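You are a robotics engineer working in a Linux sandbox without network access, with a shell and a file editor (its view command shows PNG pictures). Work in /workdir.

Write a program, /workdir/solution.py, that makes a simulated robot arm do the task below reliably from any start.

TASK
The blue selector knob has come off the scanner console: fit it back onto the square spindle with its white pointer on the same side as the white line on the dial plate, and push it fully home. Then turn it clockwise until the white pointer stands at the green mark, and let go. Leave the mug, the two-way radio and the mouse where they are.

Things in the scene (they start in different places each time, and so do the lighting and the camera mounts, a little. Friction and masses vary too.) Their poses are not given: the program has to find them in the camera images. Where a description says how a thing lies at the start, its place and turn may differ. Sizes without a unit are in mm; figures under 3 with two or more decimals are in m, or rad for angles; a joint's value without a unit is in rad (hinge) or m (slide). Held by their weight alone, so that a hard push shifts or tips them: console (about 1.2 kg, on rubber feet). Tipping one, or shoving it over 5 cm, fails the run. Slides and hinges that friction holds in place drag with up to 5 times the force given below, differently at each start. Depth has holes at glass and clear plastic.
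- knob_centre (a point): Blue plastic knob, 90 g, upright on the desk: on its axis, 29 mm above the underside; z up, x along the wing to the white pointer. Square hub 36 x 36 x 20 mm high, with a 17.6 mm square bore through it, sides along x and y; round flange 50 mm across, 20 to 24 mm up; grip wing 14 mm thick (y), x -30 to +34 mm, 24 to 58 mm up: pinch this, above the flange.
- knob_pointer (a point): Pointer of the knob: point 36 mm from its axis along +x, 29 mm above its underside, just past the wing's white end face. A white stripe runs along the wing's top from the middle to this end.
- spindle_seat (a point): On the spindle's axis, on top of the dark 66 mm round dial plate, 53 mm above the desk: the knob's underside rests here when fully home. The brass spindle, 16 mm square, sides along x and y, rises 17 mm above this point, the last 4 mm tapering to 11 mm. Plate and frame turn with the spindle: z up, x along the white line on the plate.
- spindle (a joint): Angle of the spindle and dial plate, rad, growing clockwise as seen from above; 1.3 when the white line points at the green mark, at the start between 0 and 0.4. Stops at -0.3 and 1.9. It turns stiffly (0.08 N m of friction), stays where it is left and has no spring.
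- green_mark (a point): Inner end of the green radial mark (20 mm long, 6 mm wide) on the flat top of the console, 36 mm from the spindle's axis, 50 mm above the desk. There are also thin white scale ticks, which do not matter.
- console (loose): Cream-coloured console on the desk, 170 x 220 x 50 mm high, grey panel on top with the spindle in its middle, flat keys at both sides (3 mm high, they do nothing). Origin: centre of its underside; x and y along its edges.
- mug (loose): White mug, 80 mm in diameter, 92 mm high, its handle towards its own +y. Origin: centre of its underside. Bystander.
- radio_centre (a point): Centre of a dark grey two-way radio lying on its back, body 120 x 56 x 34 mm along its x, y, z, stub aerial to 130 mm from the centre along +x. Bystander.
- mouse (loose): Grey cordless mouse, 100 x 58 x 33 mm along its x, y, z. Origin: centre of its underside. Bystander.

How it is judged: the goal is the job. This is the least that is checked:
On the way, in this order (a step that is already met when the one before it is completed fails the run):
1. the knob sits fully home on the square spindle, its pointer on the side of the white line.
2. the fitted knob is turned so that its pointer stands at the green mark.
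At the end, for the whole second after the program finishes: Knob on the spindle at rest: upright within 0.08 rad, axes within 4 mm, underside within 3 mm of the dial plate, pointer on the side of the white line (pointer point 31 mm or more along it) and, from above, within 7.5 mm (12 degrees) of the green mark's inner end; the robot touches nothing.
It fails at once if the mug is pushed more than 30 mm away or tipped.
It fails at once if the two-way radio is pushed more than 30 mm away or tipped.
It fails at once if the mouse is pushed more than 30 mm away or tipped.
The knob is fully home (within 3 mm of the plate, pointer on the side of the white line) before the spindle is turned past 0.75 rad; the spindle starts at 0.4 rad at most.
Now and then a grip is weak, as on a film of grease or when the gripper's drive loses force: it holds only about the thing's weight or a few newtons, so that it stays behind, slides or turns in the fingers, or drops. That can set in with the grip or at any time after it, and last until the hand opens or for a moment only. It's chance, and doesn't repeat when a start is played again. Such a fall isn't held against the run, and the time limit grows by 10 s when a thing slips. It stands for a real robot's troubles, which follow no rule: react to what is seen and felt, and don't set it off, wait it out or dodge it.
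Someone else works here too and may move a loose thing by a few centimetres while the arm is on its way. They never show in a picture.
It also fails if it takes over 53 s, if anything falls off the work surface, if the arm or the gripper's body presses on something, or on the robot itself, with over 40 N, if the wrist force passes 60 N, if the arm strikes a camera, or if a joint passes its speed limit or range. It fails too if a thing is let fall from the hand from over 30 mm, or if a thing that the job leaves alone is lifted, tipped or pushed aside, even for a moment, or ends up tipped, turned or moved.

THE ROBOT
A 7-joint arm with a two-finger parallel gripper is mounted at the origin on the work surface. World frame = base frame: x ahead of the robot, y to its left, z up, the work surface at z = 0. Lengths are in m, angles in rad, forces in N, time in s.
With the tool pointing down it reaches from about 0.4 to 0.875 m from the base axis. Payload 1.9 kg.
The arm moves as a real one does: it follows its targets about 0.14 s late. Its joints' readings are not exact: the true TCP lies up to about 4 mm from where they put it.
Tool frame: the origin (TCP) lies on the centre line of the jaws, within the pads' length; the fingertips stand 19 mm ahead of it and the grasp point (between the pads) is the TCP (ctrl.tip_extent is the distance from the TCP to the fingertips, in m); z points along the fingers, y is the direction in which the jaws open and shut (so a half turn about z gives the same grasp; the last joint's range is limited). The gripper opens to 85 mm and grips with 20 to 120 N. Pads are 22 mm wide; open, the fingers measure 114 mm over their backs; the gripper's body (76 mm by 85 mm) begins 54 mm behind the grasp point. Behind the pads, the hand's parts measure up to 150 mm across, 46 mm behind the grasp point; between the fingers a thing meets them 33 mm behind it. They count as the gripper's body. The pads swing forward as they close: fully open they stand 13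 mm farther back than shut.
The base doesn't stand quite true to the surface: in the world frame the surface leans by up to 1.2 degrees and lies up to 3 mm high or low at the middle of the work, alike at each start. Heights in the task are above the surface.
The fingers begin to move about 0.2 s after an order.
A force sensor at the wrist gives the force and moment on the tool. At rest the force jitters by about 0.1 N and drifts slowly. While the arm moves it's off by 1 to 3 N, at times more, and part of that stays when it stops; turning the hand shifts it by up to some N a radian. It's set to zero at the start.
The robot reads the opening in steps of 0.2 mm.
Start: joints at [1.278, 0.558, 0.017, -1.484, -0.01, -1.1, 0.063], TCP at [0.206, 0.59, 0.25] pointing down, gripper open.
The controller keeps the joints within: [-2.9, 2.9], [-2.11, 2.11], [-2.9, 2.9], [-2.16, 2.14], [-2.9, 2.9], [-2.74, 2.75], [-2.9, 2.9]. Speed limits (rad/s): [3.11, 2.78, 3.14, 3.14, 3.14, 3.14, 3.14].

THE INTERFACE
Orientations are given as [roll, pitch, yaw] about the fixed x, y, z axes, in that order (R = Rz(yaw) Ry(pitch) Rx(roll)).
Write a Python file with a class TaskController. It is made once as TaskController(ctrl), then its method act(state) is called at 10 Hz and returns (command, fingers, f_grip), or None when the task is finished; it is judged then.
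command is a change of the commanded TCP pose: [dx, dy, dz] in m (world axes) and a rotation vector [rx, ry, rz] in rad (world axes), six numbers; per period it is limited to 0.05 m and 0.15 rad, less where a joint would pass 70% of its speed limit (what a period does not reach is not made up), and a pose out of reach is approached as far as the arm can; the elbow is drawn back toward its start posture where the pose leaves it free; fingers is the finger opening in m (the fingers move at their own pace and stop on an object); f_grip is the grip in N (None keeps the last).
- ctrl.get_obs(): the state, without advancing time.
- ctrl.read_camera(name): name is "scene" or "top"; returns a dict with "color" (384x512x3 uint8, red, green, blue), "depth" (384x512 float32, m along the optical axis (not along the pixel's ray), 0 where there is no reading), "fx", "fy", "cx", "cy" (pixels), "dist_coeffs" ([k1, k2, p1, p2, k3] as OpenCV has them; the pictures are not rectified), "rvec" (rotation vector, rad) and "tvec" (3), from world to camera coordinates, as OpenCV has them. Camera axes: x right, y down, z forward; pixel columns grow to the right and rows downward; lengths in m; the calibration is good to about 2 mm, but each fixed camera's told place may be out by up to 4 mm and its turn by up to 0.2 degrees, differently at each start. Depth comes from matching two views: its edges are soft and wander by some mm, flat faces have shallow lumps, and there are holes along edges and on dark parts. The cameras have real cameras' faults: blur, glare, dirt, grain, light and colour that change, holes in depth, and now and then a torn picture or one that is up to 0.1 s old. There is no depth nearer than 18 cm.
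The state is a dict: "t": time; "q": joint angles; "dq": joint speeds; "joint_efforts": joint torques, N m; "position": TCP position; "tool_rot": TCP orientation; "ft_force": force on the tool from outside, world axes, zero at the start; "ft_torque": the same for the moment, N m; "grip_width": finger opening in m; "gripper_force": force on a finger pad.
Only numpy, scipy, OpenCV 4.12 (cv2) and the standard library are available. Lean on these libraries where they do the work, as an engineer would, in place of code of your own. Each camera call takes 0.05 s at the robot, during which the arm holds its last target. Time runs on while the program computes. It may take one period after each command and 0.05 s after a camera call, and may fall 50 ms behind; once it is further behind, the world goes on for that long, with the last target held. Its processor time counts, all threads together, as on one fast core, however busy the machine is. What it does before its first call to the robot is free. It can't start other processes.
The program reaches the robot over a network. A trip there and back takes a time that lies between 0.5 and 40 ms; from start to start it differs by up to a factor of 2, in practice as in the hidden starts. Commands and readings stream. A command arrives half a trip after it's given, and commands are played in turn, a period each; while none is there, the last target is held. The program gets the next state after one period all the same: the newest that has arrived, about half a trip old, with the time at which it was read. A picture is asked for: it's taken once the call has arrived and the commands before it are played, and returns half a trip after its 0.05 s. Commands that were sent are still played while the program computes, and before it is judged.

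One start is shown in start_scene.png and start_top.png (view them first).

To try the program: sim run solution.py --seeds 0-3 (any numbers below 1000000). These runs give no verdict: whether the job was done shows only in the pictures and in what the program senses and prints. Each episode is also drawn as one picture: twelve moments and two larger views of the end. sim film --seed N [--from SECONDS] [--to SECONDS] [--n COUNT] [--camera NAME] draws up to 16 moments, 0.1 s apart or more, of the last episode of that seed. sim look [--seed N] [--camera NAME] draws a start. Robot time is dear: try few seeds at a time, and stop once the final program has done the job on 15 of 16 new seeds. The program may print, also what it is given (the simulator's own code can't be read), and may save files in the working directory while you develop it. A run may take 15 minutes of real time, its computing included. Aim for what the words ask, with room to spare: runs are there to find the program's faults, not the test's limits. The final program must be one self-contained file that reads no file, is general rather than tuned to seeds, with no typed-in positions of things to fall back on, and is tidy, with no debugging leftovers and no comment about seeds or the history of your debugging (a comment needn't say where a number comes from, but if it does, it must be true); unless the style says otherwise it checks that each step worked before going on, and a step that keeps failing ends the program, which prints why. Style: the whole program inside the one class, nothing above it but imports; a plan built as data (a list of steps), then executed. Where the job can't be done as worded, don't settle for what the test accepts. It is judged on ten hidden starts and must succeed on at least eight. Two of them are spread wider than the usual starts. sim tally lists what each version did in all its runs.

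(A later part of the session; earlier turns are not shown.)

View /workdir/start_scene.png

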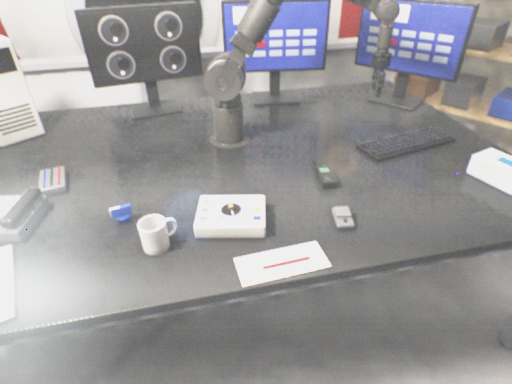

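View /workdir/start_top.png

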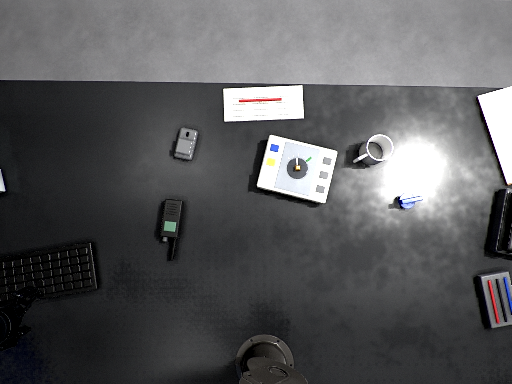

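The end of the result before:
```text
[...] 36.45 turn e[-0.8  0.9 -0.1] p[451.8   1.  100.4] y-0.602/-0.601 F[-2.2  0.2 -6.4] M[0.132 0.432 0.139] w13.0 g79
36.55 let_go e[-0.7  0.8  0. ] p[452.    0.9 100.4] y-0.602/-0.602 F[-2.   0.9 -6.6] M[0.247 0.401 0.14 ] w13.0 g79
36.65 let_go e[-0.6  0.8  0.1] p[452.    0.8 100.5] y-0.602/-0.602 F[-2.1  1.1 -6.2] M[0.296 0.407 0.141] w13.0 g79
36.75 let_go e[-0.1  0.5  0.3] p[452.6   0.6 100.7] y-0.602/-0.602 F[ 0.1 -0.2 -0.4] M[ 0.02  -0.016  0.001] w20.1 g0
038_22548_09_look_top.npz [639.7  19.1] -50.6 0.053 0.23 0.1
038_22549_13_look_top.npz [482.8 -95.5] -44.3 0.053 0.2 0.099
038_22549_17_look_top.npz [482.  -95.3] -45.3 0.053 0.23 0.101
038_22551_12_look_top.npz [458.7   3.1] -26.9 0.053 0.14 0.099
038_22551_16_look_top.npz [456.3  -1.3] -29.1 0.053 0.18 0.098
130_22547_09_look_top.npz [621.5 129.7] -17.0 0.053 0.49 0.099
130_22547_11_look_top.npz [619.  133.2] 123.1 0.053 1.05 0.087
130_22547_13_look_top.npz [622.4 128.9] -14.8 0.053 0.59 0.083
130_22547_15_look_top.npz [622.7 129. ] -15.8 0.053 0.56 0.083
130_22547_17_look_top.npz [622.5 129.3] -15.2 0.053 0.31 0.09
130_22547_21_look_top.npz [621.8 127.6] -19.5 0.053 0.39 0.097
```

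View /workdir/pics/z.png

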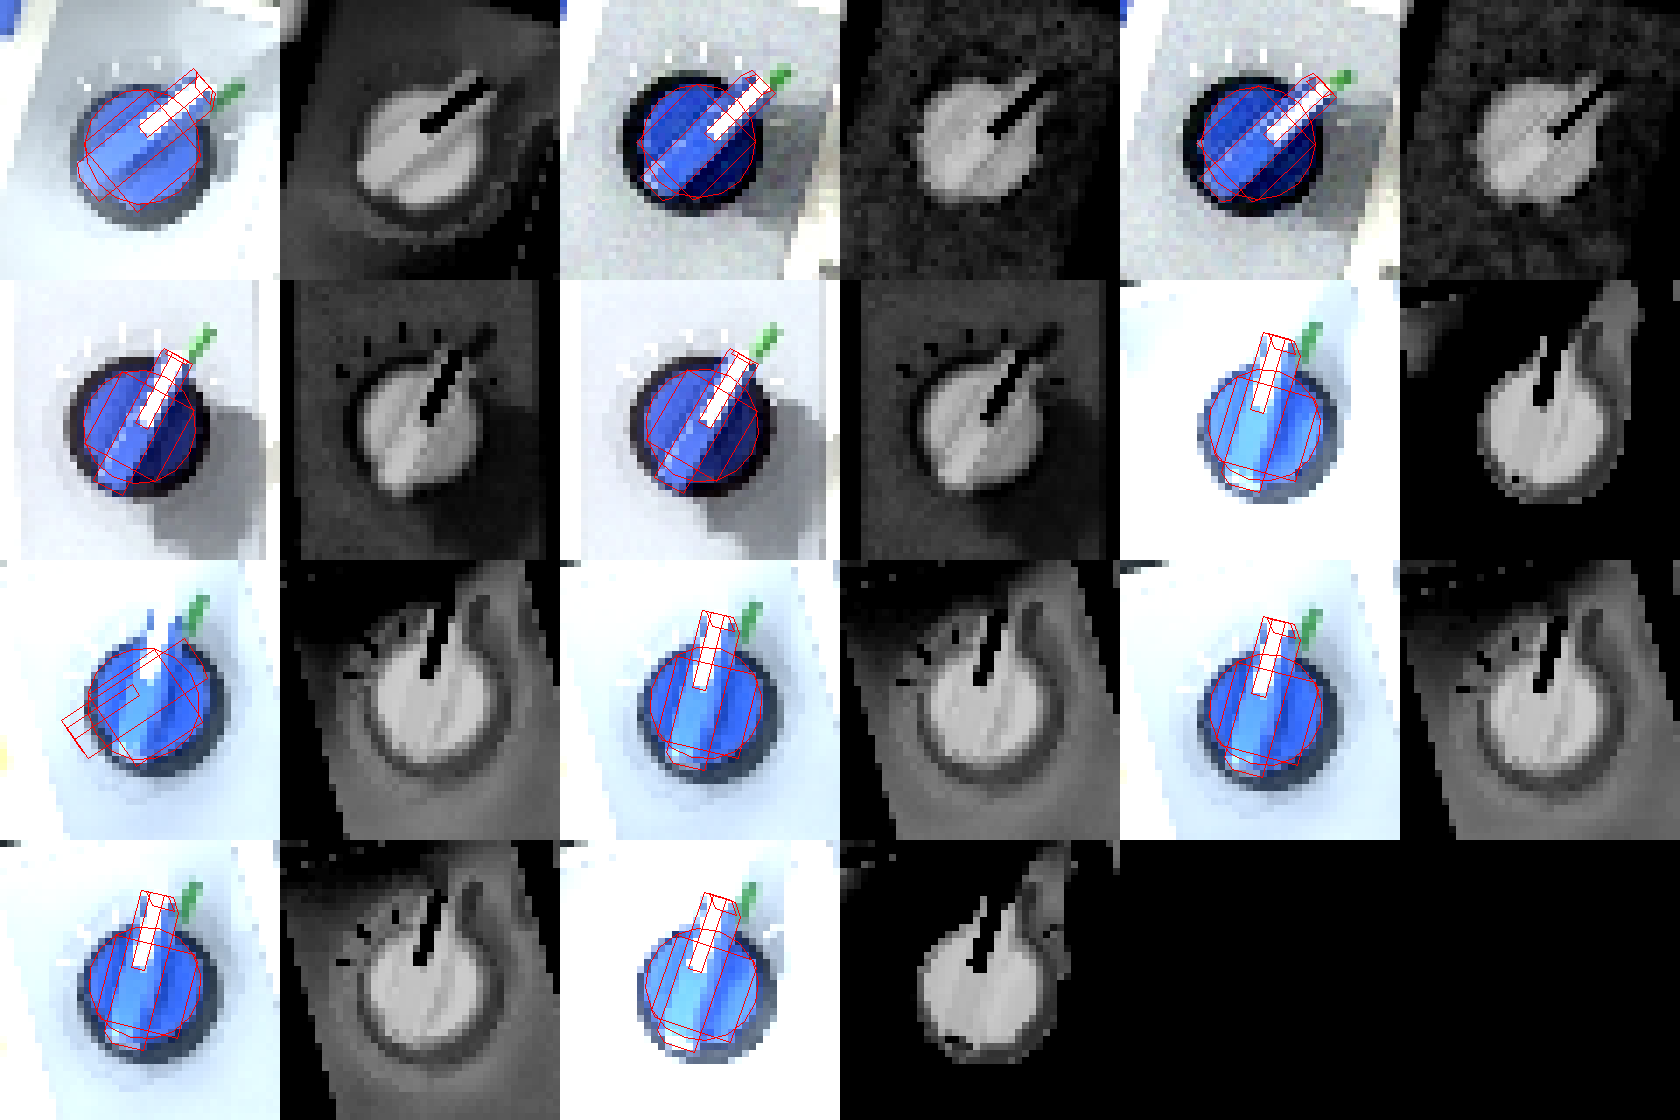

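```bash
cd /workdir; awk '$1>21.5 && $1<26.3' data/run_*22548.log;  awk '$1>22.6 && $1<27' data/run_*22547.log
```

```text
21.60 push_home e[-0.1  0.3  1.7] p[635.8  18.5  99.1] y0.035/0.035 F[ 1.8 -0.2 -0.8] M[ 0.006 -0.242 -0.008] w13.6 g28
21.70 push_home e[-0.1  0.3  1.7] p[635.8  18.5  98.6] y0.035/0.035 F[ 1.2 -0.4 -1.1] M[-0.001 -0.18  -0.009] w13.6 g28
21.80 push_home e[-0.1  0.3  1.7] p[635.8  18.5  98.2] y0.035/0.035 F[ 1.2 -0.1 -1. ] M[ 0.008 -0.129 -0.005] w13.6 g28
21.90 push_home e[-0.1  0.3  1.7] p[635.9  18.5  97.7] y0.035/0.035 F[ 0.8 -0.3 -0.9] M[-0.007 -0.069 -0.007] w13.6 g28
22.00 push_home e[-0.1  0.3  2. ] p[635.9  18.5  97.4] y0.035/0.035 F[-0.9  0.6  6.4] M[ 0.067  0.294 -0.018] w13.6 g29
22.10 push_home e[-0.   0.3  2.2] p[636.   18.5  97.4] y0.035/0.035 F[-1.7  0.8  9.8] M[ 0.099  0.473 -0.013] w13.6 g30
22.20 push_home e[0.1 0.2 2.4] p[636.   18.5  97.4] y0.035/0.035 F[-2.7  0.7 12.8] M[ 0.056  0.659 -0.017] w13.6 g31
22.30 push_home e[0.5 0.1 2.4] p[636.5  18.4  97.3] y0.035/0.035 F[-2.7  0.9 14.1] M[ 0.069  0.718 -0.014] w13.6 g31
22.40 push_home e[0.6 0.1 2.5] p[636.6  18.4  97.3] y0.035/0.035 F[-3.2  0.8 15.3] M[ 0.059  0.814 -0.016] w13.6 g31
22.50 turn e[ 0.1 -0.  -0.9] p[636.7  18.3  97.4] y0.035/0.035 F[-3.7  1.3 20.5] M[ 0.202  0.931 -0.013] w13.0 g84
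22.60 turn e[ 0.1 -0.  -1.3] p[636.7  18.4  97.4] y0.031/0.035 F[-5.2  1.2 22.4] M[1.450e-01 1.234e+00 1.000e-03] w13.0 g84
22.70 turn e[ 0.2 -0.1 -1.7] p[636.8  18.3  97.4] y0.021/0.033 F[-3.1  0.8 21.7] M[0.07  0.823 0.041] w13.0 g84
22.80 turn e[ 0.3 -0.1 -2.1] p[636.8  18.3  97.4] y0.003/0.028 F[-0.9  0.1 20.6] M[-0.08   0.383  0.053] w13.0 g84
22.90 turn e[ 0.2 -0.2 -2.4] p[636.8  18.3  97.4] y-0.021/0.017 F[ 1.6 -0.1 19.7] M[-0.158 -0.164  0.07 ] w13.0 g84
23.00 turn e[ 0.1 -0.3 -2.7] p[636.6  18.2  97.4] y-0.052/0.001 F[ 1.9 -0.  19.3] M[-0.018 -0.319  0.073] w13.0 g84
23.10 turn e[-0.4 -1.2 -2.9] p[636.1  17.4  97.5] y-0.088/-0.024 F[3.5 3.8 9.2] M[ 0.712 -0.683  0.057] w13.0 g82
23.20 turn e[-1.2 -1.5 -2.7] p[635.3  17.2  97.7] y-0.130/-0.056 F[ 4.1  2.1 -2.2] M[ 0.436 -0.955  0.054] w13.0 g79
23.30 turn e[-2.5 -2.  -2.6] p[634.2  16.8  97.8] y-0.176/-0.095 F[4.8 1.4 0.2] M[ 0.377 -0.955  0.042] w13.0 g80
23.40 turn e[-2.7 -2.3 -2.6] p[634.2  16.7  97.8] y-0.227/-0.137 F[ 4.6  0.7 -1. ] M[ 0.249 -0.878  0.102] w13.0 g79
23.50 turn e[-2.9 -2.5 -2.6] p[634.2  16.6  97.8] y-0.280/-0.185 F[ 3.8  1.1 -0.3] M[ 0.178 -0.766  0.101] w13.0 g80
23.60 turn e[-3.  -2.7 -2.6] p[634.2  16.5  97.8] y-0.337/-0.236 F[ 4.2 -0.3  0.6] M[ 0.082 -0.671  0.099] w13.0 g80
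23.70 turn e[-3.2 -2.9 -2.6] p[634.2  16.4  97.8] y-0.395/-0.291 F[ 2.1 -0.5  1.4] M[ 0.005 -0.571  0.102] w13.0 g80
23.80 turn e[-3.2 -3.2 -2.6] p[634.2  16.3  97.8] y-0.454/-0.347 F[ 3.3 -0.6  1.4] M[-0.094 -0.46   0.103] w13.0 g80
23.90 turn e[-3.4 -3.4 -2.7] p[634.2  16.2  97.8] y-0.513/-0.405 F[ 2.5 -1.3  1.8] M[-0.177 -0.38   0.103] w13.0 g80
24.00 turn e[-3.5 -3.6 -2.7] p[634.1  16.   97.7] y-0.571/-0.464 F[ 1.5 -2.3  2.3] M[-0.274 -0.303  0.103] w13.0 g80
24.10 turn e[-3.6 -3.9 -2.7] p[634.1  15.9  97.7] y-0.627/-0.523 F[ 1.6 -1.9  2.7] M[-0.348 -0.228  0.104] w13.0 g80
24.20 turn e[-3.7 -4.1 -2.7] p[634.   15.8  97.7] y-0.681/-0.580 F[ 1.1 -2.8  3.5] M[-0.424 -0.142  0.106] w13.0 g80
24.30 turn e[-3.8 -4.2 -2.7] p[634.   15.7  97.7] y-0.731/-0.636 F[ 0.8 -3.2  3.6] M[-0.496 -0.055  0.099] w13.0 g81
24.40 turn e[-4.  -4.3 -2.7] p[633.9  15.6  97.7] y-0.778/-0.689 F[-0.2 -3.4  4.3] M[-0.54   0.046  0.104] w13.0 g81
24.50 turn e[-4.1 -4.4 -2.7] p[633.9  15.5  97.7] y-0.820/-0.738 F[-0.9 -3.9  4.6] M[-0.552  0.149  0.105] w13.0 g81
24.60 turn e[-4.2 -4.4 -2.7] p[633.8  15.5  97.7] y-0.856/-0.783 F[-1.  -3.4  6. ] M[-0.561  0.236  0.104] w13.0 g81
24.70 turn e[-4.3 -4.5 -2.7] p[633.7  15.4  97.7] y-0.887/-0.823 F[-2.1 -3.5  5.8] M[-0.555  0.351  0.099] w13.0 g81
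24.80 turn e[-4.4 -4.5 -2.7] p[633.7  15.3  97.7] y-0.911/-0.858 F[-2.5 -3.3  6.4] M[-0.543  0.42   0.105] w13.0 g81
24.90 turn e[-4.4 -4.5 -2.7] p[633.6  15.3  97.7] y-0.928/-0.887 F[-2.5 -3.4  6.5] M[-0.547  0.474  0.101] w13.0 g81
25.00 turn e[-4.4 -4.5 -2.7] p[633.6  15.2  97.7] y-0.939/-0.909 F[-2.9 -4.4  6.4] M[-0.665  0.558  0.1  ] w13.0 g81
25.10 turn e[-4.3 -4.3 -2.7] p[633.6  15.2  97.7] y-0.942/-0.927 F[-3.5 -4.4  6.6] M[-0.74   0.712  0.09 ] w13.0 g81
25.20 turn e[-4.2 -4.2 -2.7] p[633.6  15.2  97.7] y-0.942/-0.938 F[-3.8 -4.8  6.9] M[-0.806  0.804  0.1  ] w13.0 g81
25.30 turn e[-3.9 -3.9 -2.8] p[633.7  15.3  97.6] y-0.942/-0.943 F[-6.8 -8.2 13.4] M[-1.474  1.38   0.103] w13.0 g81
25.40 turn e[-3.7 -3.9 -3. ] p[633.8  15.3  97.4] y-0.942/-0.944 F[-11.4  -7.3  30.1] M[-1.292  2.338  0.091] w13.0 g84
25.50 let_go e[-3.5 -3.9 -2.9] p[634.   15.4  97.6] y-0.942/-0.944 F[-13.9  -8.3  20.3] M[-1.479  2.778  0.103] w13.0 g82
25.60 let_go e[-2.9 -3.5 -2.8] p[634.7  15.8  97.6] y-0.942/-0.944 F[-10.2  -8.3  16.5] M[-1.466  2.079  0.081] w13.0 g81
25.70 let_go e[-1.9 -2.1 -3. ] p[635.7  17.1  97.4] y-0.942/-0.944 F[-0.9 -2.9  4.9] M[-0.308  0.161 -0.009] w20.1 g2
25.80 let_go e[-0.9 -0.1 -3.4] p[636.7  19.1  97. ] y-0.942/-0.943 F[ 0.2 -1.1  0. ] M[-0.018 -0.034 -0.009] w35.0 g0
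25.90 let_go e[-1.2  0.3 -2.8] p[636.4  19.5  97.6] y-0.942/-0.942 F[ 0.  -1.1 -0.3] M[-0.026 -0.    -0.015] w40.0 g0
26.00 let_go e[-0.7  0.2 -5.8] p[636.9  19.5  99.3] y-0.942/-0.942 F[ 0.  -1.3  0.3] M[-0.039 -0.007 -0.007] w40.0 g0
26.10 let_go e[  0.5   0.2 -15.5] p[638.1  19.5 102.2] y-0.942/-0.942 F[ 0.4 -1.5  0.3] M[-0.038  0.001 -0.009] w40.0 g0
26.20 let_go e[ -1.1   0.1 -24.4] p[636.5  19.3 108.8] y-0.942/-0.943 F[-0.2 -1.8 -1.7] M[-0.041 -0.008 -0.021] w40.0 g0
22.70 push_home e[4.9 0.6 3.6] p[612.6 114.3  99.2] y0.794/0.794 F[-0.1 -0.4 -0.6] M[-0.001  0.015  0.006] w13.6 g26
22.80 push_home e[3.9 0.5 3.2] p[611.6 114.2  98.2] y0.794/0.794 F[3.8 0.5 0.6] M[ 0.057 -0.802 -0.039] w13.6 g26
22.90 push_home e[3.6 0.5 3.3] p[611.5 114.2  97.9] y0.794/0.795 F[6.3 0.9 6.7] M[ 0.17  -1.221 -0.062] w13.6 g27
23.00 push_home e[3.4 0.5 3.4] p[611.6 114.2  97.7] y0.794/0.795 F[ 5.9  0.  11.9] M[-0.073 -1.156 -0.074] w13.6 g27
23.10 push_home e[3.4 0.5 3.4] p[611.6 114.2  97.6] y0.794/0.794 F[ 5.3  1.8 17.4] M[ 0.284 -1.07  -0.046] w13.6 g28
23.20 push_home e[3.4 0.5 3.3] p[611.6 114.2  97.6] y0.794/0.794 F[ 5.5  1.9 20. ] M[ 0.292 -1.071 -0.055] w13.6 g29
23.30 turn e[-0.  -0.  -0.9] p[611.6 114.1  97.6] y0.794/0.795 F[ 5.7  2.4 22.8] M[ 0.39  -1.088 -0.048] w13.0 g80
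23.40 turn e[-0.  -0.  -1.4] p[611.5 114.1  97.7] y0.791/0.795 F[ 7.3  2.4 22.5] M[ 0.436 -1.426 -0.057] w13.0 g80
23.50 turn e[-0.  -0.1 -1.5] p[611.5 114.1  98. ] y0.781/0.795 F[8.7 1.9 3.6] M[ 0.321 -1.687 -0.063] w13.0 g78
23.60 turn e[-1.4 -0.3 -1.4] p[610.5 114.   98.1] y0.766/0.790 F[6.4 1.4 0.5] M[ 0.228 -1.291 -0.006] w13.0 g78
23.70 turn e[-2.3 -0.4 -1.3] p[609.8 114.   98.1] y0.744/0.778 F[ 5.3  1.3 -0.7] M[ 0.21  -1.061  0.038] w13.0 g78
23.80 turn e[-2.3 -0.4 -1.3] p[609.8 114.1  98.1] y0.716/0.759 F[ 5.3  0.7 -1.6] M[ 0.21  -1.053  0.042] w13.0 g78
23.90 turn e[-2.2 -0.5 -1. ] p[610.1 114.3  98.5] y0.683/0.734 F[ 3.3  0.8 -1.9] M[ 0.159 -0.702  0.037] w13.0 g78
24.00 turn e[-1.8 -0.5 -0.5] p[610.4 114.5  99. ] y0.645/0.704 F[ 1.5  1.5 -1.4] M[ 0.106 -0.271  0.02 ] w13.0 g78
24.10 turn e[-1.3 -0.5 -0.1] p[610.6 114.7  99.4] y0.602/0.668 F[-1.1  0.1 -1.2] M[0.056 0.131 0.034] w13.0 g78
24.20 turn e[-1.3 -0.5 -0. ] p[610.5 115.   99.4] y0.555/0.630 F[-1.   0.1  0. ] M[0.028 0.164 0.248] w13.0 g78
24.30 turn e[-1.3 -0.5 -0. ] p[610.3 115.3  99.4] y0.504/0.586 F[-0.5 -0.2 -0.5] M[0.013 0.175 0.304] w13.0 g78
24.40 turn e[-1.3 -0.6 -0. ] p[610.1 115.6  99.4] y0.450/0.537 F[-1.1  0.2 -1. ] M[0.041 0.211 0.313] w13.0 g78
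24.50 turn e[-1.3 -0.6 -0. ] p[609.9 116.   99.5] y0.393/0.486 F[-0.1  0.3 -0.6] M[0.074 0.226 0.307] w13.0 g78
24.60 turn e[-1.4 -0.6 -0. ] p[609.7 116.4  99.5] y0.334/0.431 F[-1.7  0.4 -0.4] M[0.095 0.242 0.305] w13.0 g78
24.70 turn e[-1.4 -0.5  0. ] p[609.5 116.8  99.5] y0.274/0.374 F[-1.4  1.5 -0.2] M[0.121 0.264 0.313] w13.0 g78
24.80 turn e[-1.5 -0.5  0. ] p[609.3 117.3  99.5] y0.214/0.315 F[-1.4  1.  -0.3] M[0.148 0.273 0.316] w13.0 g78
24.90 turn e[-1.5 -0.5  0. ] p[609.2 117.7  99.5] y0.153/0.255 F[-1.2  1.  -0.3] M[0.18  0.291 0.314] w13.0 g78
25.00 turn e[-1.6 -0.4  0. ] p[609.1 118.2  99.5] y0.093/0.194 F[-1.2  0.8  0.3] M[0.214 0.316 0.322] w13.0 g78
25.10 turn e[-1.6 -0.4  0. ] p[609.  118.7  99.5] y0.034/0.134 F[-1.1  1.2  1.2] M[0.243 0.328 0.323] w13.0 g78
25.20 turn e[-1.7 -0.3  0. ] p[609.  119.2  99.5] y-0.022/0.075 F[-1.8  1.5  1. ] M[0.27  0.338 0.319] w13.0 g78
25.30 turn e[-1.7 -0.2  0. ] p[609.  119.7  99.5] y-0.076/0.017 F[-1.8  1.8  1.2] M[0.305 0.346 0.319] w13.0 g78
25.40 turn e[-1.8 -0.1  0. ] p[609.  120.1  99.5] y-0.127/-0.038 F[-2.4  1.6  1.4] M[0.325 0.35  0.306] w13.0 g78
25.50 turn e[-1.8 -0.1  0. ] p[609.  120.5  99.5] y-0.175/-0.091 F[-2.3  1.8  0.4] M[0.359 0.363 0.313] w13.0 g78
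25.60 turn e[-1.8  0.   0. ] p[609.  120.9  99.5] y-0.217/-0.141 F[-2.2  1.9  1.2] M[0.39  0.354 0.317] w13.0 g78
25.70 turn e[-1.8  0.1  0. ] p[609.1 121.3  99.5] y-0.256/-0.186 F[-1.4  2.   0.8] M[0.411 0.336 0.324] w13.0 g78
25.80 turn e[-1.8  0.2  0. ] p[609.2 121.6  99.5] y-0.289/-0.227 F[-2.6  2.4  1. ] M[0.425 0.337 0.31 ] w13.0 g78
25.90 turn e[-1.7  0.3  0. ] p[609.2 121.9  99.5] y-0.316/-0.263 F[-2.   2.8  0.9] M[0.449 0.336 0.308] w13.0 g78
26.00 turn e[-1.7  0.4  0. ] p[609.3 122.2  99.5] y-0.338/-0.295 F[-2.4  2.4  1.1] M[0.455 0.36  0.305] w13.0 g78
26.10 turn e[-1.6  0.4  0.1] p[609.4 122.3  99.6] y-0.354/-0.321 F[-2.8  3.3 -2.2] M[0.661 0.608 0.31 ] w13.0 g78
26.20 turn e[-1.4  0.3  0.2] p[609.6 122.3  99.6] y-0.363/-0.343 F[-2.   2.9 -5. ] M[0.497 0.376 0.311] w13.0 g78
26.30 turn e[-1.4  0.2  0.2] p[609.6 122.3  99.6] y-0.367/-0.359 F[-0.7  2.2 -5.6] M[0.48  0.118 0.314] w13.0 g78
26.40 turn e[-1.2  0.4  0. ] p[609.7 122.6  99.5] y-0.367/-0.366 F[-4.6 -1.3  3.6] M[-0.323  0.833  0.26 ] w13.0 g79
26.50 turn e[-0.8  0.6 -0.6] p[610.  122.7  98.8] y-0.367/-0.367 F[-10.8  -3.7  11. ] M[-0.878  2.143  0.172] w13.0 g80
26.60 turn e[-0.2  0.8 -0.7] p[610.5 122.9  98.8] y-0.367/-0.369 F[-9.  -3.1  4.1] M[-0.735  1.767  0.19 ] w13.0 g80
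26.70 let_go e[ 0.4  1.2 -0.6] p[611.2 123.3  98.9] y-0.367/-0.369 F[-3.9 -2.4 -3.4] M[-0.539  0.722  0.172] w13.0 g78
26.80 let_go e[ 1.7  2.  -0.3] p[612.5 124.1  99.1] y-0.367/-0.368 F[-2.2 -0.6 -8.4] M[-0.073  0.335  0.145] w13.0 g78
26.90 let_go e[3.  2.3 0.8] p[613.8 124.4 100.2] y-0.367/-0.367 F[-0.6  0.6  0.4] M[ 0.01  -0.006 -0.004] w21.2 g0
```

```bash
cd /workdir; awk '$1>16.2 && $1<22.8' data/run_*22547.log | cut -c1-90; for p in 22548 22549; do echo; grep -E 'fit|push' data/run_*$p.log | cut -c1-90| awk 'NR%2==0' | head -45; done
```

```text
16.40 fit e[ 0.6 -1.1  1.6] p[614.1 112.6 149. ] y0.794/0.792 F[-0.1 -0.1 -0.8] M[-0.013  
16.50 fit e[ 0.4 -0.9  3.6] p[613.9 112.8 148.9] y0.794/0.792 F[-0.2 -0.1 -0.8] M[-0.003  
16.60 fit e[-0.4 -0.9  5.5] p[613.1 112.8 147.5] y0.794/0.793 F[-0.2  0.2 -0.8] M[0.002 0.
16.70 fit e[-0.8 -0.5  6.9] p[612.7 113.2 144.9] y0.794/0.793 F[-0.2  0.1 -0.7] M[-0.     
16.80 fit e[-0.1  0.1  8. ] p[613.5 113.7 141.5] y0.794/0.794 F[-0.2  0.  -0.8] M[-0.001  
16.90 fit e[0.8 0.4 8.6] p[614.3 114.1 137.7] y0.794/0.794 F[ 0.3 -0.1 -1. ] M[-0.004  0.0
17.00 fit e[1.6 0.6 8.6] p[615.2 114.3 133.6] y0.794/0.794 F[-0.2  0.  -0.5] M[-0.005  0.0
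17.10 fit e[2.3 0.8 7.8] p[615.9 114.4 129.7] y0.794/0.794 F[-0.2  0.4 -1.1] M[0.002 0.008
17.20 fit e[2.8 0.9 6.5] p[616.4 114.5 126.2] y0.794/0.794 F[-0.2  0.6 -1.4] M[-0.001  0.0
17.30 fit e[3.  0.9 4.5] p[616.5 114.6 123.6] y0.794/0.794 F[ 0.  -0.2 -1.1] M[-0.001  0.0
17.40 fit e[2.4 0.8 2.7] p[616.  114.4 121.8] y0.794/0.794 F[ 0.2 -0.3 -1.2] M[-0.008  0.0
17.50 fit e[1.  0.5 1.5] p[614.6 114.1 120.6] y0.794/0.794 F[ 0.   0.1 -1.1] M[-0.005  0.0
17.60 fit e[0.4 0.3 1.2] p[614.  114.  120.3] y0.794/0.794 F[-0.1  0.1 -0.7] M[-0.     0.0
17.70 fit e[-0.2  0.2  0.9] p[613.4 113.9 120. ] y0.794/0.794 F[ 0.1  0.5 -1.2] M[-0.     
17.80 fit e[-0.8  0.1  1. ] p[612.7 113.7 119.5] y0.794/0.794 F[-0.2  0.4 -0.8] M[0.002 0.
17.90 fit e[-1.5 -0.1  0.9] p[612.1 113.6 119. ] y0.794/0.794 F[ 0.2  0.5 -0.7] M[-0.008  
18.00 fit e[-1.9 -0.2  0.7] p[611.6 113.5 118.2] y0.794/0.794 F[-0.2  0.3 -0.7] M[-0.004  
18.10 fit e[-2.4 -0.3  0.4] p[611.2 113.4 117.4] y0.794/0.794 F[ 0.1  0.1 -0.9] M[ 0.     
18.20 fit e[-2.8 -0.4  0.2] p[610.7 113.3 116.7] y0.794/0.794 F[ 0.2 -0.1 -0.5] M[-0.001 -
18.30 fit e[-1.9 -0.2  0.6] p[611.6 113.5 116.6] y0.794/0.794 F[ 0.3  0.2 -0.9] M[-0.005  
18.40 fit e[-0.9  0.   1.2] p[612.7 113.7 116.7] y0.794/0.794 F[ 0.1 -0.1 -0.7] M[-0.001  
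18.50 fit e[-0.5  0.1  1.4] p[613.1 113.8 116.5] y0.794/0.794 F[-0.5  0.  -0.6] M[-0.002  
18.60 fit e[-0.2  0.2  1.5] p[613.3 113.9 116.1] y0.794/0.794 F[-0.4  0.  -0.9] M[-0.001  
18.70 fit e[-0.1  0.2  1.6] p[613.5 113.9 115.6] y0.794/0.794 F[-0.  -0.1 -0.7] M[-0.003  
18.80 fit e[0.  0.2 1.7] p[613.6 113.9 115.2] y0.794/0.794 F[ 0.  -0.1 -1. ] M[-0.01   0.0
18.90 fit e[0.1 0.3 1.7] p[613.6 113.9 114.7] y0.794/0.794 F[-0.  -0.3 -0.6] M[-0.009  0.0
19.00 fit e[0.1 0.3 1.7] p[613.7 113.9 114.2] y0.794/0.794 F[-0.1 -0.2 -0.9] M[-0.007  0.0
19.10 fit e[0.1 0.3 1.7] p[613.7 113.9 113.7] y0.794/0.794 F[-0.  -0.2 -1. ] M[-0.007  0.0
19.20 fit e[0.1 0.3 1.7] p[613.7 113.9 113.2] y0.794/0.794 F[-0.2 -0.3 -0.7] M[-0.009  0.0
19.30 fit e[0.1 0.3 1.7] p[613.7 113.9 112.7] y0.794/0.794 F[ 0.1 -0.3 -1.1] M[-0.002  0.0
19.40 fit e[0.2 0.3 1.7] p[613.7 113.9 112.2] y0.794/0.794 F[ 0.4 -0.4 -1. ] M[-0.004  0.0
19.50 fit e[0.1 0.3 1.8] p[613.7 114.  111.7] y0.794/0.794 F[-0.2  0.  -0.4] M[0.035 0.046
19.60 fit e[0.1 0.4 1.7] p[613.6 114.1 111.2] y0.794/0.794 F[-0.9  0.2  0.6] M[ 0.112  0.1
19.70 fit e[-0.1  0.4  1.8] p[613.5 114.1 110.8] y0.794/0.794 F[-2.3  0.3  2.6] M[0.16  0.
19.80 fit e[-0.1  0.4  1.8] p[613.5 114.1 110.4] y0.794/0.794 F[-2.9  0.5  4.7] M[0.226 0.
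19.90 fit e[-0.3  0.5  1.5] p[613.2 114.1 109.8] y0.794/0.794 F[-3.5  0.9  0.3] M[0.231 0.
20.00 fit e[-0.2  0.5  1.3] p[613.1 114.1 109.1] y0.794/0.794 F[-3.6  1.2  0.2] M[0.285 0.
20.10 fit e[-0.2  0.5  1.4] p[613.1 114.1 108.7] y0.794/0.794 F[-3.7  1.6 -0.1] M[0.349 0.
20.20 fit e[-0.1  0.5  1.5] p[613.1 114.1 108.3] y0.794/0.794 F[-3.7  2.   0.4] M[0.389 0.
20.30 fit e[0.  0.4 1.5] p[613.1 114.1 107.9] y0.794/0.794 F[-3.8  1.9 -0.1] M[0.427 0.782
20.40 fit e[0.1 0.4 1.6] p[613.  114.1 107.5] y0.794/0.794 F[-3.8  2.1 -0.1] M[0.466 0.797
20.50 fit e[0.3 0.4 1.7] p[613.  114.1 107.1] y0.794/0.794 F[-3.6  2.3  0. ] M[0.493 0.797
20.60 fit e[0.4 0.4 1.7] p[613.  114.1 106.7] y0.794/0.794 F[-3.8  2.1  0.2] M[0.514 0.8  
20.70 fit e[0.5 0.4 1.8] p[613.  114.1 106.2] y0.794/0.794 F[-3.5  2.1  0.6] M[0.526 0.801
20.80 fit e[0.6 0.4 1.8] p[613.  114.1 105.8] y0.794/0.794 F[-3.9  2.   0.5] M[0.539 0.814
20.90 fit e[0.7 0.4 1.9] p[613.  114.1 105.4] y0.794/0.794 F[-4.   1.7  0.2] M[0.537 0.827
21.00 fit e[0.8 0.4 1.9] p[613.  114.1 105. ] y0.794/0.794 F[-4.   2.4  0.5] M[0.537 0.848
21.10 push_home e[1.  0.4 2. ] p[613.  114.1 104.6] y0.794/0.794 F[-4.1  2.1  0.5] M[0.513
21.20 push_home e[1.1 0.4 2.1] p[613.  114.1 104.2] y0.794/0.794 F[-4.2  2.2  0.3] M[0.499
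21.30 push_home e[1.3 0.4 2.2] p[613.  114.1 103.8] y0.794/0.794 F[-4.5  2.1  0.7] M[0.454
21.40 push_home e[1.5 0.4 2.3] p[613.  114.1 103.5] y0.794/0.794 F[-5.   1.8  0.9] M[0.427
21.50 push_home e[1.7 0.5 2.4] p[613.  114.1 103.1] y0.794/0.794 F[-5.4  1.8  1. ] M[0.408
21.60 push_home e[1.9 0.5 2.5] p[613.  114.1 102.8] y0.794/0.794 F[-5.7  1.6  1.1] M[0.368
21.70 push_home e[2.2 0.5 2.6] p[613.  114.2 102.5] y0.794/0.794 F[-6.1  1.4  1.5] M[0.33 
21.80 push_home e[2.5 0.5 2.8] p[613.  114.2 102.2] y0.794/0.794 F[-6.5  1.4  1.7] M[0.278
21.90 push_home e[2.8 0.5 3. ] p[613.1 114.2 102. ] y0.794/0.794 F[-7.4  1.1  2. ] M[0.218
22.00 push_home e[3.2 0.5 3.2] p[613.1 114.2 101.8] y0.794/0.794 F[-8.1  0.7  2. ] M[0.164
22.10 push_home e[4.  0.5 3.5] p[613.4 114.2 101.6] y0.794/0.794 F[-7.   0.5  1.8] M[0.058
22.20 push_home e[4.5 0.5 3.8] p[613.6 114.2 101.5] y0.794/0.793 F[-7.3 -0.1  2. ] M[-0.02
22.30 push_home e[5.1 0.5 4.1] p[613.9 114.2 101.4] y0.794/0.793 F[-7.1 -0.4  2. ] M[-0.08
22.40 push_home e[5.7 0.6 4.4] p[614.1 114.2 101.3] y0.794/0.793 F[-7.3 -0.5  1.9] M[-0.15
22.50 push_home e[6.1 0.5 4.5] p[614.1 114.2 101. ] y0.794/0.793 F[-5.3 -0.6  1.2] M[-0.10
22.60 push_home e[6.1 0.5 4.3] p[613.9 114.2 100.4] y0.794/0.793 F[-1.9 -0.3  0.4] M[-0.16
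22.70 push_home e[4.9 0.6 3.6] p[612.6 114.3  99.2] y0.794/0.794 F[-0.1 -0.4 -0.6] M[-0.00

15.60 fit e[-0.1  0.4  3.1] p[634.7  21.1 149. ] y0.035/0.034 F[ 0.6 -1.1 -1. ] M[-0.024 -
15.80 fit e[2.4 0.9 9. ] p[637.2  21.5 147.6] y0.035/0.035 F[ 0.6 -0.1 -1.2] M[-0.008 -0.0
16.00 fit e[ 2.9  0.7 11.1] p[637.7  21.3 140.8] y0.035/0.035 F[ 0.2 -0.5 -0.4] M[-0.016 -
16.20 fit e[0.9 0.4 7.5] p[635.7  21.  130. ] y0.035/0.035 F[ 0.5 -1.  -1.6] M[-0.012 -0.0
16.40 fit e[0.3 0.3 3.3] p[635.1  20.9 123. ] y0.035/0.035 F[-0.2 -0.9 -1.1] M[-0.018 -0.0
16.60 fit e[0.1 0.3 0.7] p[634.9  20.9 120.4] y0.035/0.035 F[ 0.6 -0.5 -1.1] M[-0.001 -0.0
16.80 fit e[-0.3  0.2 -0.9] p[634.4  20.8 118.8] y0.035/0.035 F[ 0.7 -0.3 -1.3] M[-0.009 -
17.00 fit e[-0.6  0.2 -0.9] p[634.2  20.8 117.8] y0.035/0.035 F[ 0.6 -0.8 -1.3] M[-0.025 -
17.20 fit e[0.  0.2 1.2] p[634.8  20.9 118.8] y0.035/0.035 F[ 0.6 -0.7 -1. ] M[-0.014 -0.0
17.40 fit e[0.1 0.3 1.6] p[634.9  20.9 118.3] y0.035/0.035 F[ 0.3 -0.8 -1.2] M[-0.029 -0.0
17.60 fit e[0.1 0.3 1.7] p[634.9  20.9 117.4] y0.035/0.035 F[ 0.3 -0.8 -1.7] M[-0.028  0.0
17.80 fit e[0.2 0.3 1.8] p[634.9  20.9 116.4] y0.035/0.035 F[ 0.3 -0.5 -1.1] M[-0.013 -0. 
18.00 fit e[0.2 0.3 1.8] p[634.9  20.9 115.4] y0.035/0.035 F[ 0.3 -0.3 -1.2] M[-0.017 -0.0
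18.20 fit e[0.2 0.3 1.8] p[634.9  20.9 114.4] y0.035/0.035 F[ 0.4 -0.7 -1.4] M[-0.011 -0.0
18.40 fit e[0.2 0.2 1.9] p[635.   20.8 113.5] y0.035/0.035 F[ 0.6 -1.2 -0.5] M[-0.151 -0.0
18.60 fit e[ 0.3 -0.1  2. ] p[635.1  20.5 112.6] y0.035/0.035 F[ 0.3 -2.3  0.9] M[-0.415 -
18.80 fit e[ 0.4 -0.3  2.2] p[635.1  20.2 111.9] y0.035/0.035 F[ 0.4 -3.7  2.4] M[-0.788 -
19.00 fit e[ 0.5 -0.3  2.2] p[635.2  20.  111.2] y0.035/0.035 F[ 0.6 -6.2  4.4] M[-1.191 -
19.20 fit e[ 0.7 -0.1  2.3] p[635.4  19.6 110.6] y0.035/0.035 F[ 1.  -5.8  5.6] M[-1.203 -
19.40 fit e[0.9 0.1 2.3] p[635.6  19.4 110. ] y0.035/0.035 F[ 1.  -5.   6.3] M[-1.021 -0.1
19.60 fit e[0.8 0.4 2.2] p[635.6  19.3 109.2] y0.035/0.035 F[ 3.1 -4.6  0.5] M[-0.96  -0.5
19.80 fit e[0.7 0.6 2.6] p[635.6  19.2 108.6] y0.035/0.035 F[ 3.3 -4.   0.7] M[-0.853 -0.6
20.00 fit e[0.6 0.7 2.9] p[635.6  19.1 108.1] y0.035/0.035 F[ 3.3 -3.4  0.5] M[-0.703 -0.5
20.20 fit e[0.5 0.8 3.3] p[635.6  19.1 107.6] y0.035/0.035 F[ 2.8 -2.6  0.1] M[-0.493 -0.4
20.40 fit e[0.5 0.7 2.6] p[635.6  19.  105.9] y0.035/0.035 F[ 3.2 -1.9  0. ] M[-0.304 -0.6
20.60 push_home e[0.3 0.7 1.9] p[635.6  19.  104.3] y0.035/0.035 F[ 4.6 -1.1 -0.2] M[-0.12
20.80 push_home e[0.1 0.6 1.8] p[635.7  18.9 103.2] y0.035/0.035 F[ 4.2 -0.4 -0.1] M[ 0.03
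21.00 push_home e[-0.1  0.5  1.7] p[635.7  18.7 102.1] y0.035/0.035 F[ 3.4 -0.3 -0.3] M[ 0
21.20 push_home e[-0.2  0.3  1.7] p[635.8  18.6 101.1] y0.035/0.035 F[ 2.9 -0.3 -0.2] M[ 0
21.40 push_home e[-0.2  0.3  1.6] p[635.8  18.5 100.1] y0.035/0.035 F[ 2.2 -0.  -0.4] M[ 0
21.60 push_home e[-0.1  0.3  1.7] p[635.8  18.5  99.1] y0.035/0.035 F[ 1.8 -0.2 -0.8] M[ 0
21.80 push_home e[-0.1  0.3  1.7] p[635.8  18.5  98.2] y0.035/0.035 F[ 1.2 -0.1 -1. ] M[ 0
22.00 push_home e[-0.1  0.3  2. ] p[635.9  18.5  97.4] y0.035/0.035 F[-0.9  0.6  6.4] M[ 0
22.20 push_home e[0.1 0.2 2.4] p[636.   18.5  97.4] y0.035/0.035 F[-2.7  0.7 12.8] M[ 0.05
22.40 push_home e[0.6 0.1 2.5] p[636.6  18.4  97.3] y0.035/0.035 F[-3.2  0.8 15.3] M[ 0.05

26.04 fit e[-0.2 -1.   4.1] p[ 464.7 -100.1  150.5] y0.166/0.163 F[-0.5 -0.3 -1.1] M[-0.00
26.24 fit e[ 1.6 -0.4  9.1] p[466.4 -99.4 148.3] y0.166/0.165 F[-0.6 -0.4 -1.1] M[ 0.014  
26.44 fit e[0.3 0.2 8.5] p[465.2 -98.8 138.7] y0.166/0.166 F[ 0.2 -0.4 -1. ] M[-0.001  0.0
26.64 fit e[0.1 0.3 6.6] p[465.  -98.7 129.6] y0.166/0.166 F[ 0.  -0.7 -1.1] M[ 0.007  0.0
26.84 fit e[0.  0.3 3. ] p[464.9 -98.7 123.2] y0.166/0.166 F[-0.3 -0.6 -1. ] M[-0.     0.0
27.04 fit e[-0.   0.3  1. ] p[464.8 -98.7 121.2] y0.166/0.166 F[-0.3 -0.3 -1.1] M[0.006 0.
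27.24 fit e[-0.5  0.4  0.8] p[464.3 -98.7 121. ] y0.166/0.166 F[-0.2 -0.4 -1.5] M[ 0.009  
27.44 fit e[-1.2  0.5  1.3] p[463.7 -98.6 120.5] y0.166/0.166 F[-0.5 -0.6 -1.2] M[0.013 0.
27.64 fit e[-1.4  0.5  1.2] p[463.5 -98.6 119.3] y0.166/0.166 F[-0.2 -0.5 -1. ] M[ 0.004  
27.84 fit e[-1.5  0.5  1.1] p[463.3 -98.5 118.3] y0.166/0.166 F[-0.5 -0.4 -1.2] M[ 0.003  
28.04 fit e[-1.7  0.5  1.1] p[463.2 -98.5 117.3] y0.166/0.166 F[ 0.  -0.4 -1.2] M[ 0.001  
28.24 fit e[-1.7  0.5  1.1] p[463.1 -98.5 116.2] y0.166/0.166 F[-0.3 -0.1 -1.1] M[ 0.016  
28.44 fit e[-0.1  0.3  1.7] p[464.8 -98.7 115.8] y0.166/0.166 F[ 0.1 -0.2 -1.1] M[0.007 0.
28.64 fit e[0.1 0.3 1.7] p[464.9 -98.7 114.8] y0.166/0.166 F[ 0.3 -0.4 -1.1] M[0.008 0.018
28.84 fit e[0.1 0.4 1.7] p[465.  -98.7 113.9] y0.166/0.166 F[0.1 0.4 0.1] M[0.191 0.053 0.
29.04 fit e[0.1 0.6 1.7] p[465.  -98.4 112.9] y0.166/0.166 F[-0.6  2.4  2.1] M[0.652 0.115
29.24 fit e[0.2 0.7 1.6] p[465.  -98.2 112.1] y0.166/0.166 F[-1.3  4.5  5.1] M[1.208 0.19 
29.44 fit e[0.  0.5 1.5] p[464.9 -97.9 111.4] y0.166/0.166 F[-2.2  5.5  7.3] M[1.348 0.389
29.64 fit e[-0.   0.3  1.5] p[464.8 -97.6 110.9] y0.166/0.166 F[-3.1  4.7  9.1] M[1.202 0.
29.84 fit e[-0.1  0.4  1.5] p[464.7 -97.4 110.6] y0.166/0.166 F[-3.9  3.7  6.8] M[0.979 0.
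30.04 fit e[-0.1  0.4  1.4] p[464.6 -97.2 109.7] y0.166/0.166 F[-3.5  3.7  0.6] M[0.948 0.
30.24 fit e[0.1 0.2 1.7] p[464.6 -97.1 109.1] y0.166/0.166 F[-4.1  3.4  0.7] M[0.821 0.836
30.44 fit e[0.5 0.1 1.8] p[464.7 -97.1 108.3] y0.166/0.166 F[-5.2  2.7  0.6] M[0.696 1.076
30.64 fit e[ 1.  -0.1  2.1] p[464.7 -97.  107.7] y0.166/0.166 F[-6.7  2.5  1. ] M[0.655 1.
30.84 fit e[ 2.  -0.3  2.4] p[465.2 -97.2 107.1] y0.166/0.166 F[-6.2  1.8  0.7] M[0.469 1.
31.04 fit e[ 3.  -0.5  2.7] p[465.6 -97.3 106.6] y0.166/0.166 F[-6.3  1.5  0.6] M[0.419 1.
31.24 fit e[ 4.  -0.6  3.1] p[466.1 -97.5 106. ] y0.166/0.166 F[-6.2  1.2  0.8] M[0.413 1.
31.44 push_home e[ 5.  -0.7  3.4] p[466.5 -97.6 105.5] y0.166/0.166 F[-5.9  1.5  0.9] M[0.
31.64 push_home e[ 6.  -0.9  3.8] p[467.  -97.8 104.9] y0.166/0.166 F[-6.2  1.6  0.9] M[0.
31.84 push_home e[ 6.8 -1.   3.9] p[467.2 -97.9 104.1] y0.166/0.166 F[-4.   1.5 -0.1] M[0.
32.04 push_home e[ 5.1 -0.6  3.1] p[465.3 -97.5 102.4] y0.166/0.166 F[ 3.4  0.4 -0.1] M[ 0
32.24 push_home e[ 4.2 -0.2  2.9] p[464.9 -97.1 101.3] y0.166/0.167 F[5.5 0.3 0.5] M[ 0.12
32.44 push_home e[3.6 0.1 2.7] p[464.9 -96.8 100.1] y0.166/0.167 F[5.6 0.6 0.4] M[ 0.149 -
32.64 push_home e[3.1 0.3 2.5] p[464.9 -96.6  99. ] y0.166/0.167 F[ 5.9 -0.4  0.8] M[-0.01
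32.84 push_home e[2.5 0.2 2.5] p[464.9 -96.7  98.1] y0.166/0.167 F[ 6.7  3.  13.5] M[ 0.64
33.04 push_home e[2.5 0.2 2.2] p[464.9 -96.7  97.9] y0.166/0.167 F[ 6.3  3.5 25. ] M[ 0.75
44.88 push_home e[ 0.7  0.4 -0.7] p[475.8 -98.   98. ] y-0.773/-0.772 F[ 0.8  4.4 27.5] M[
```

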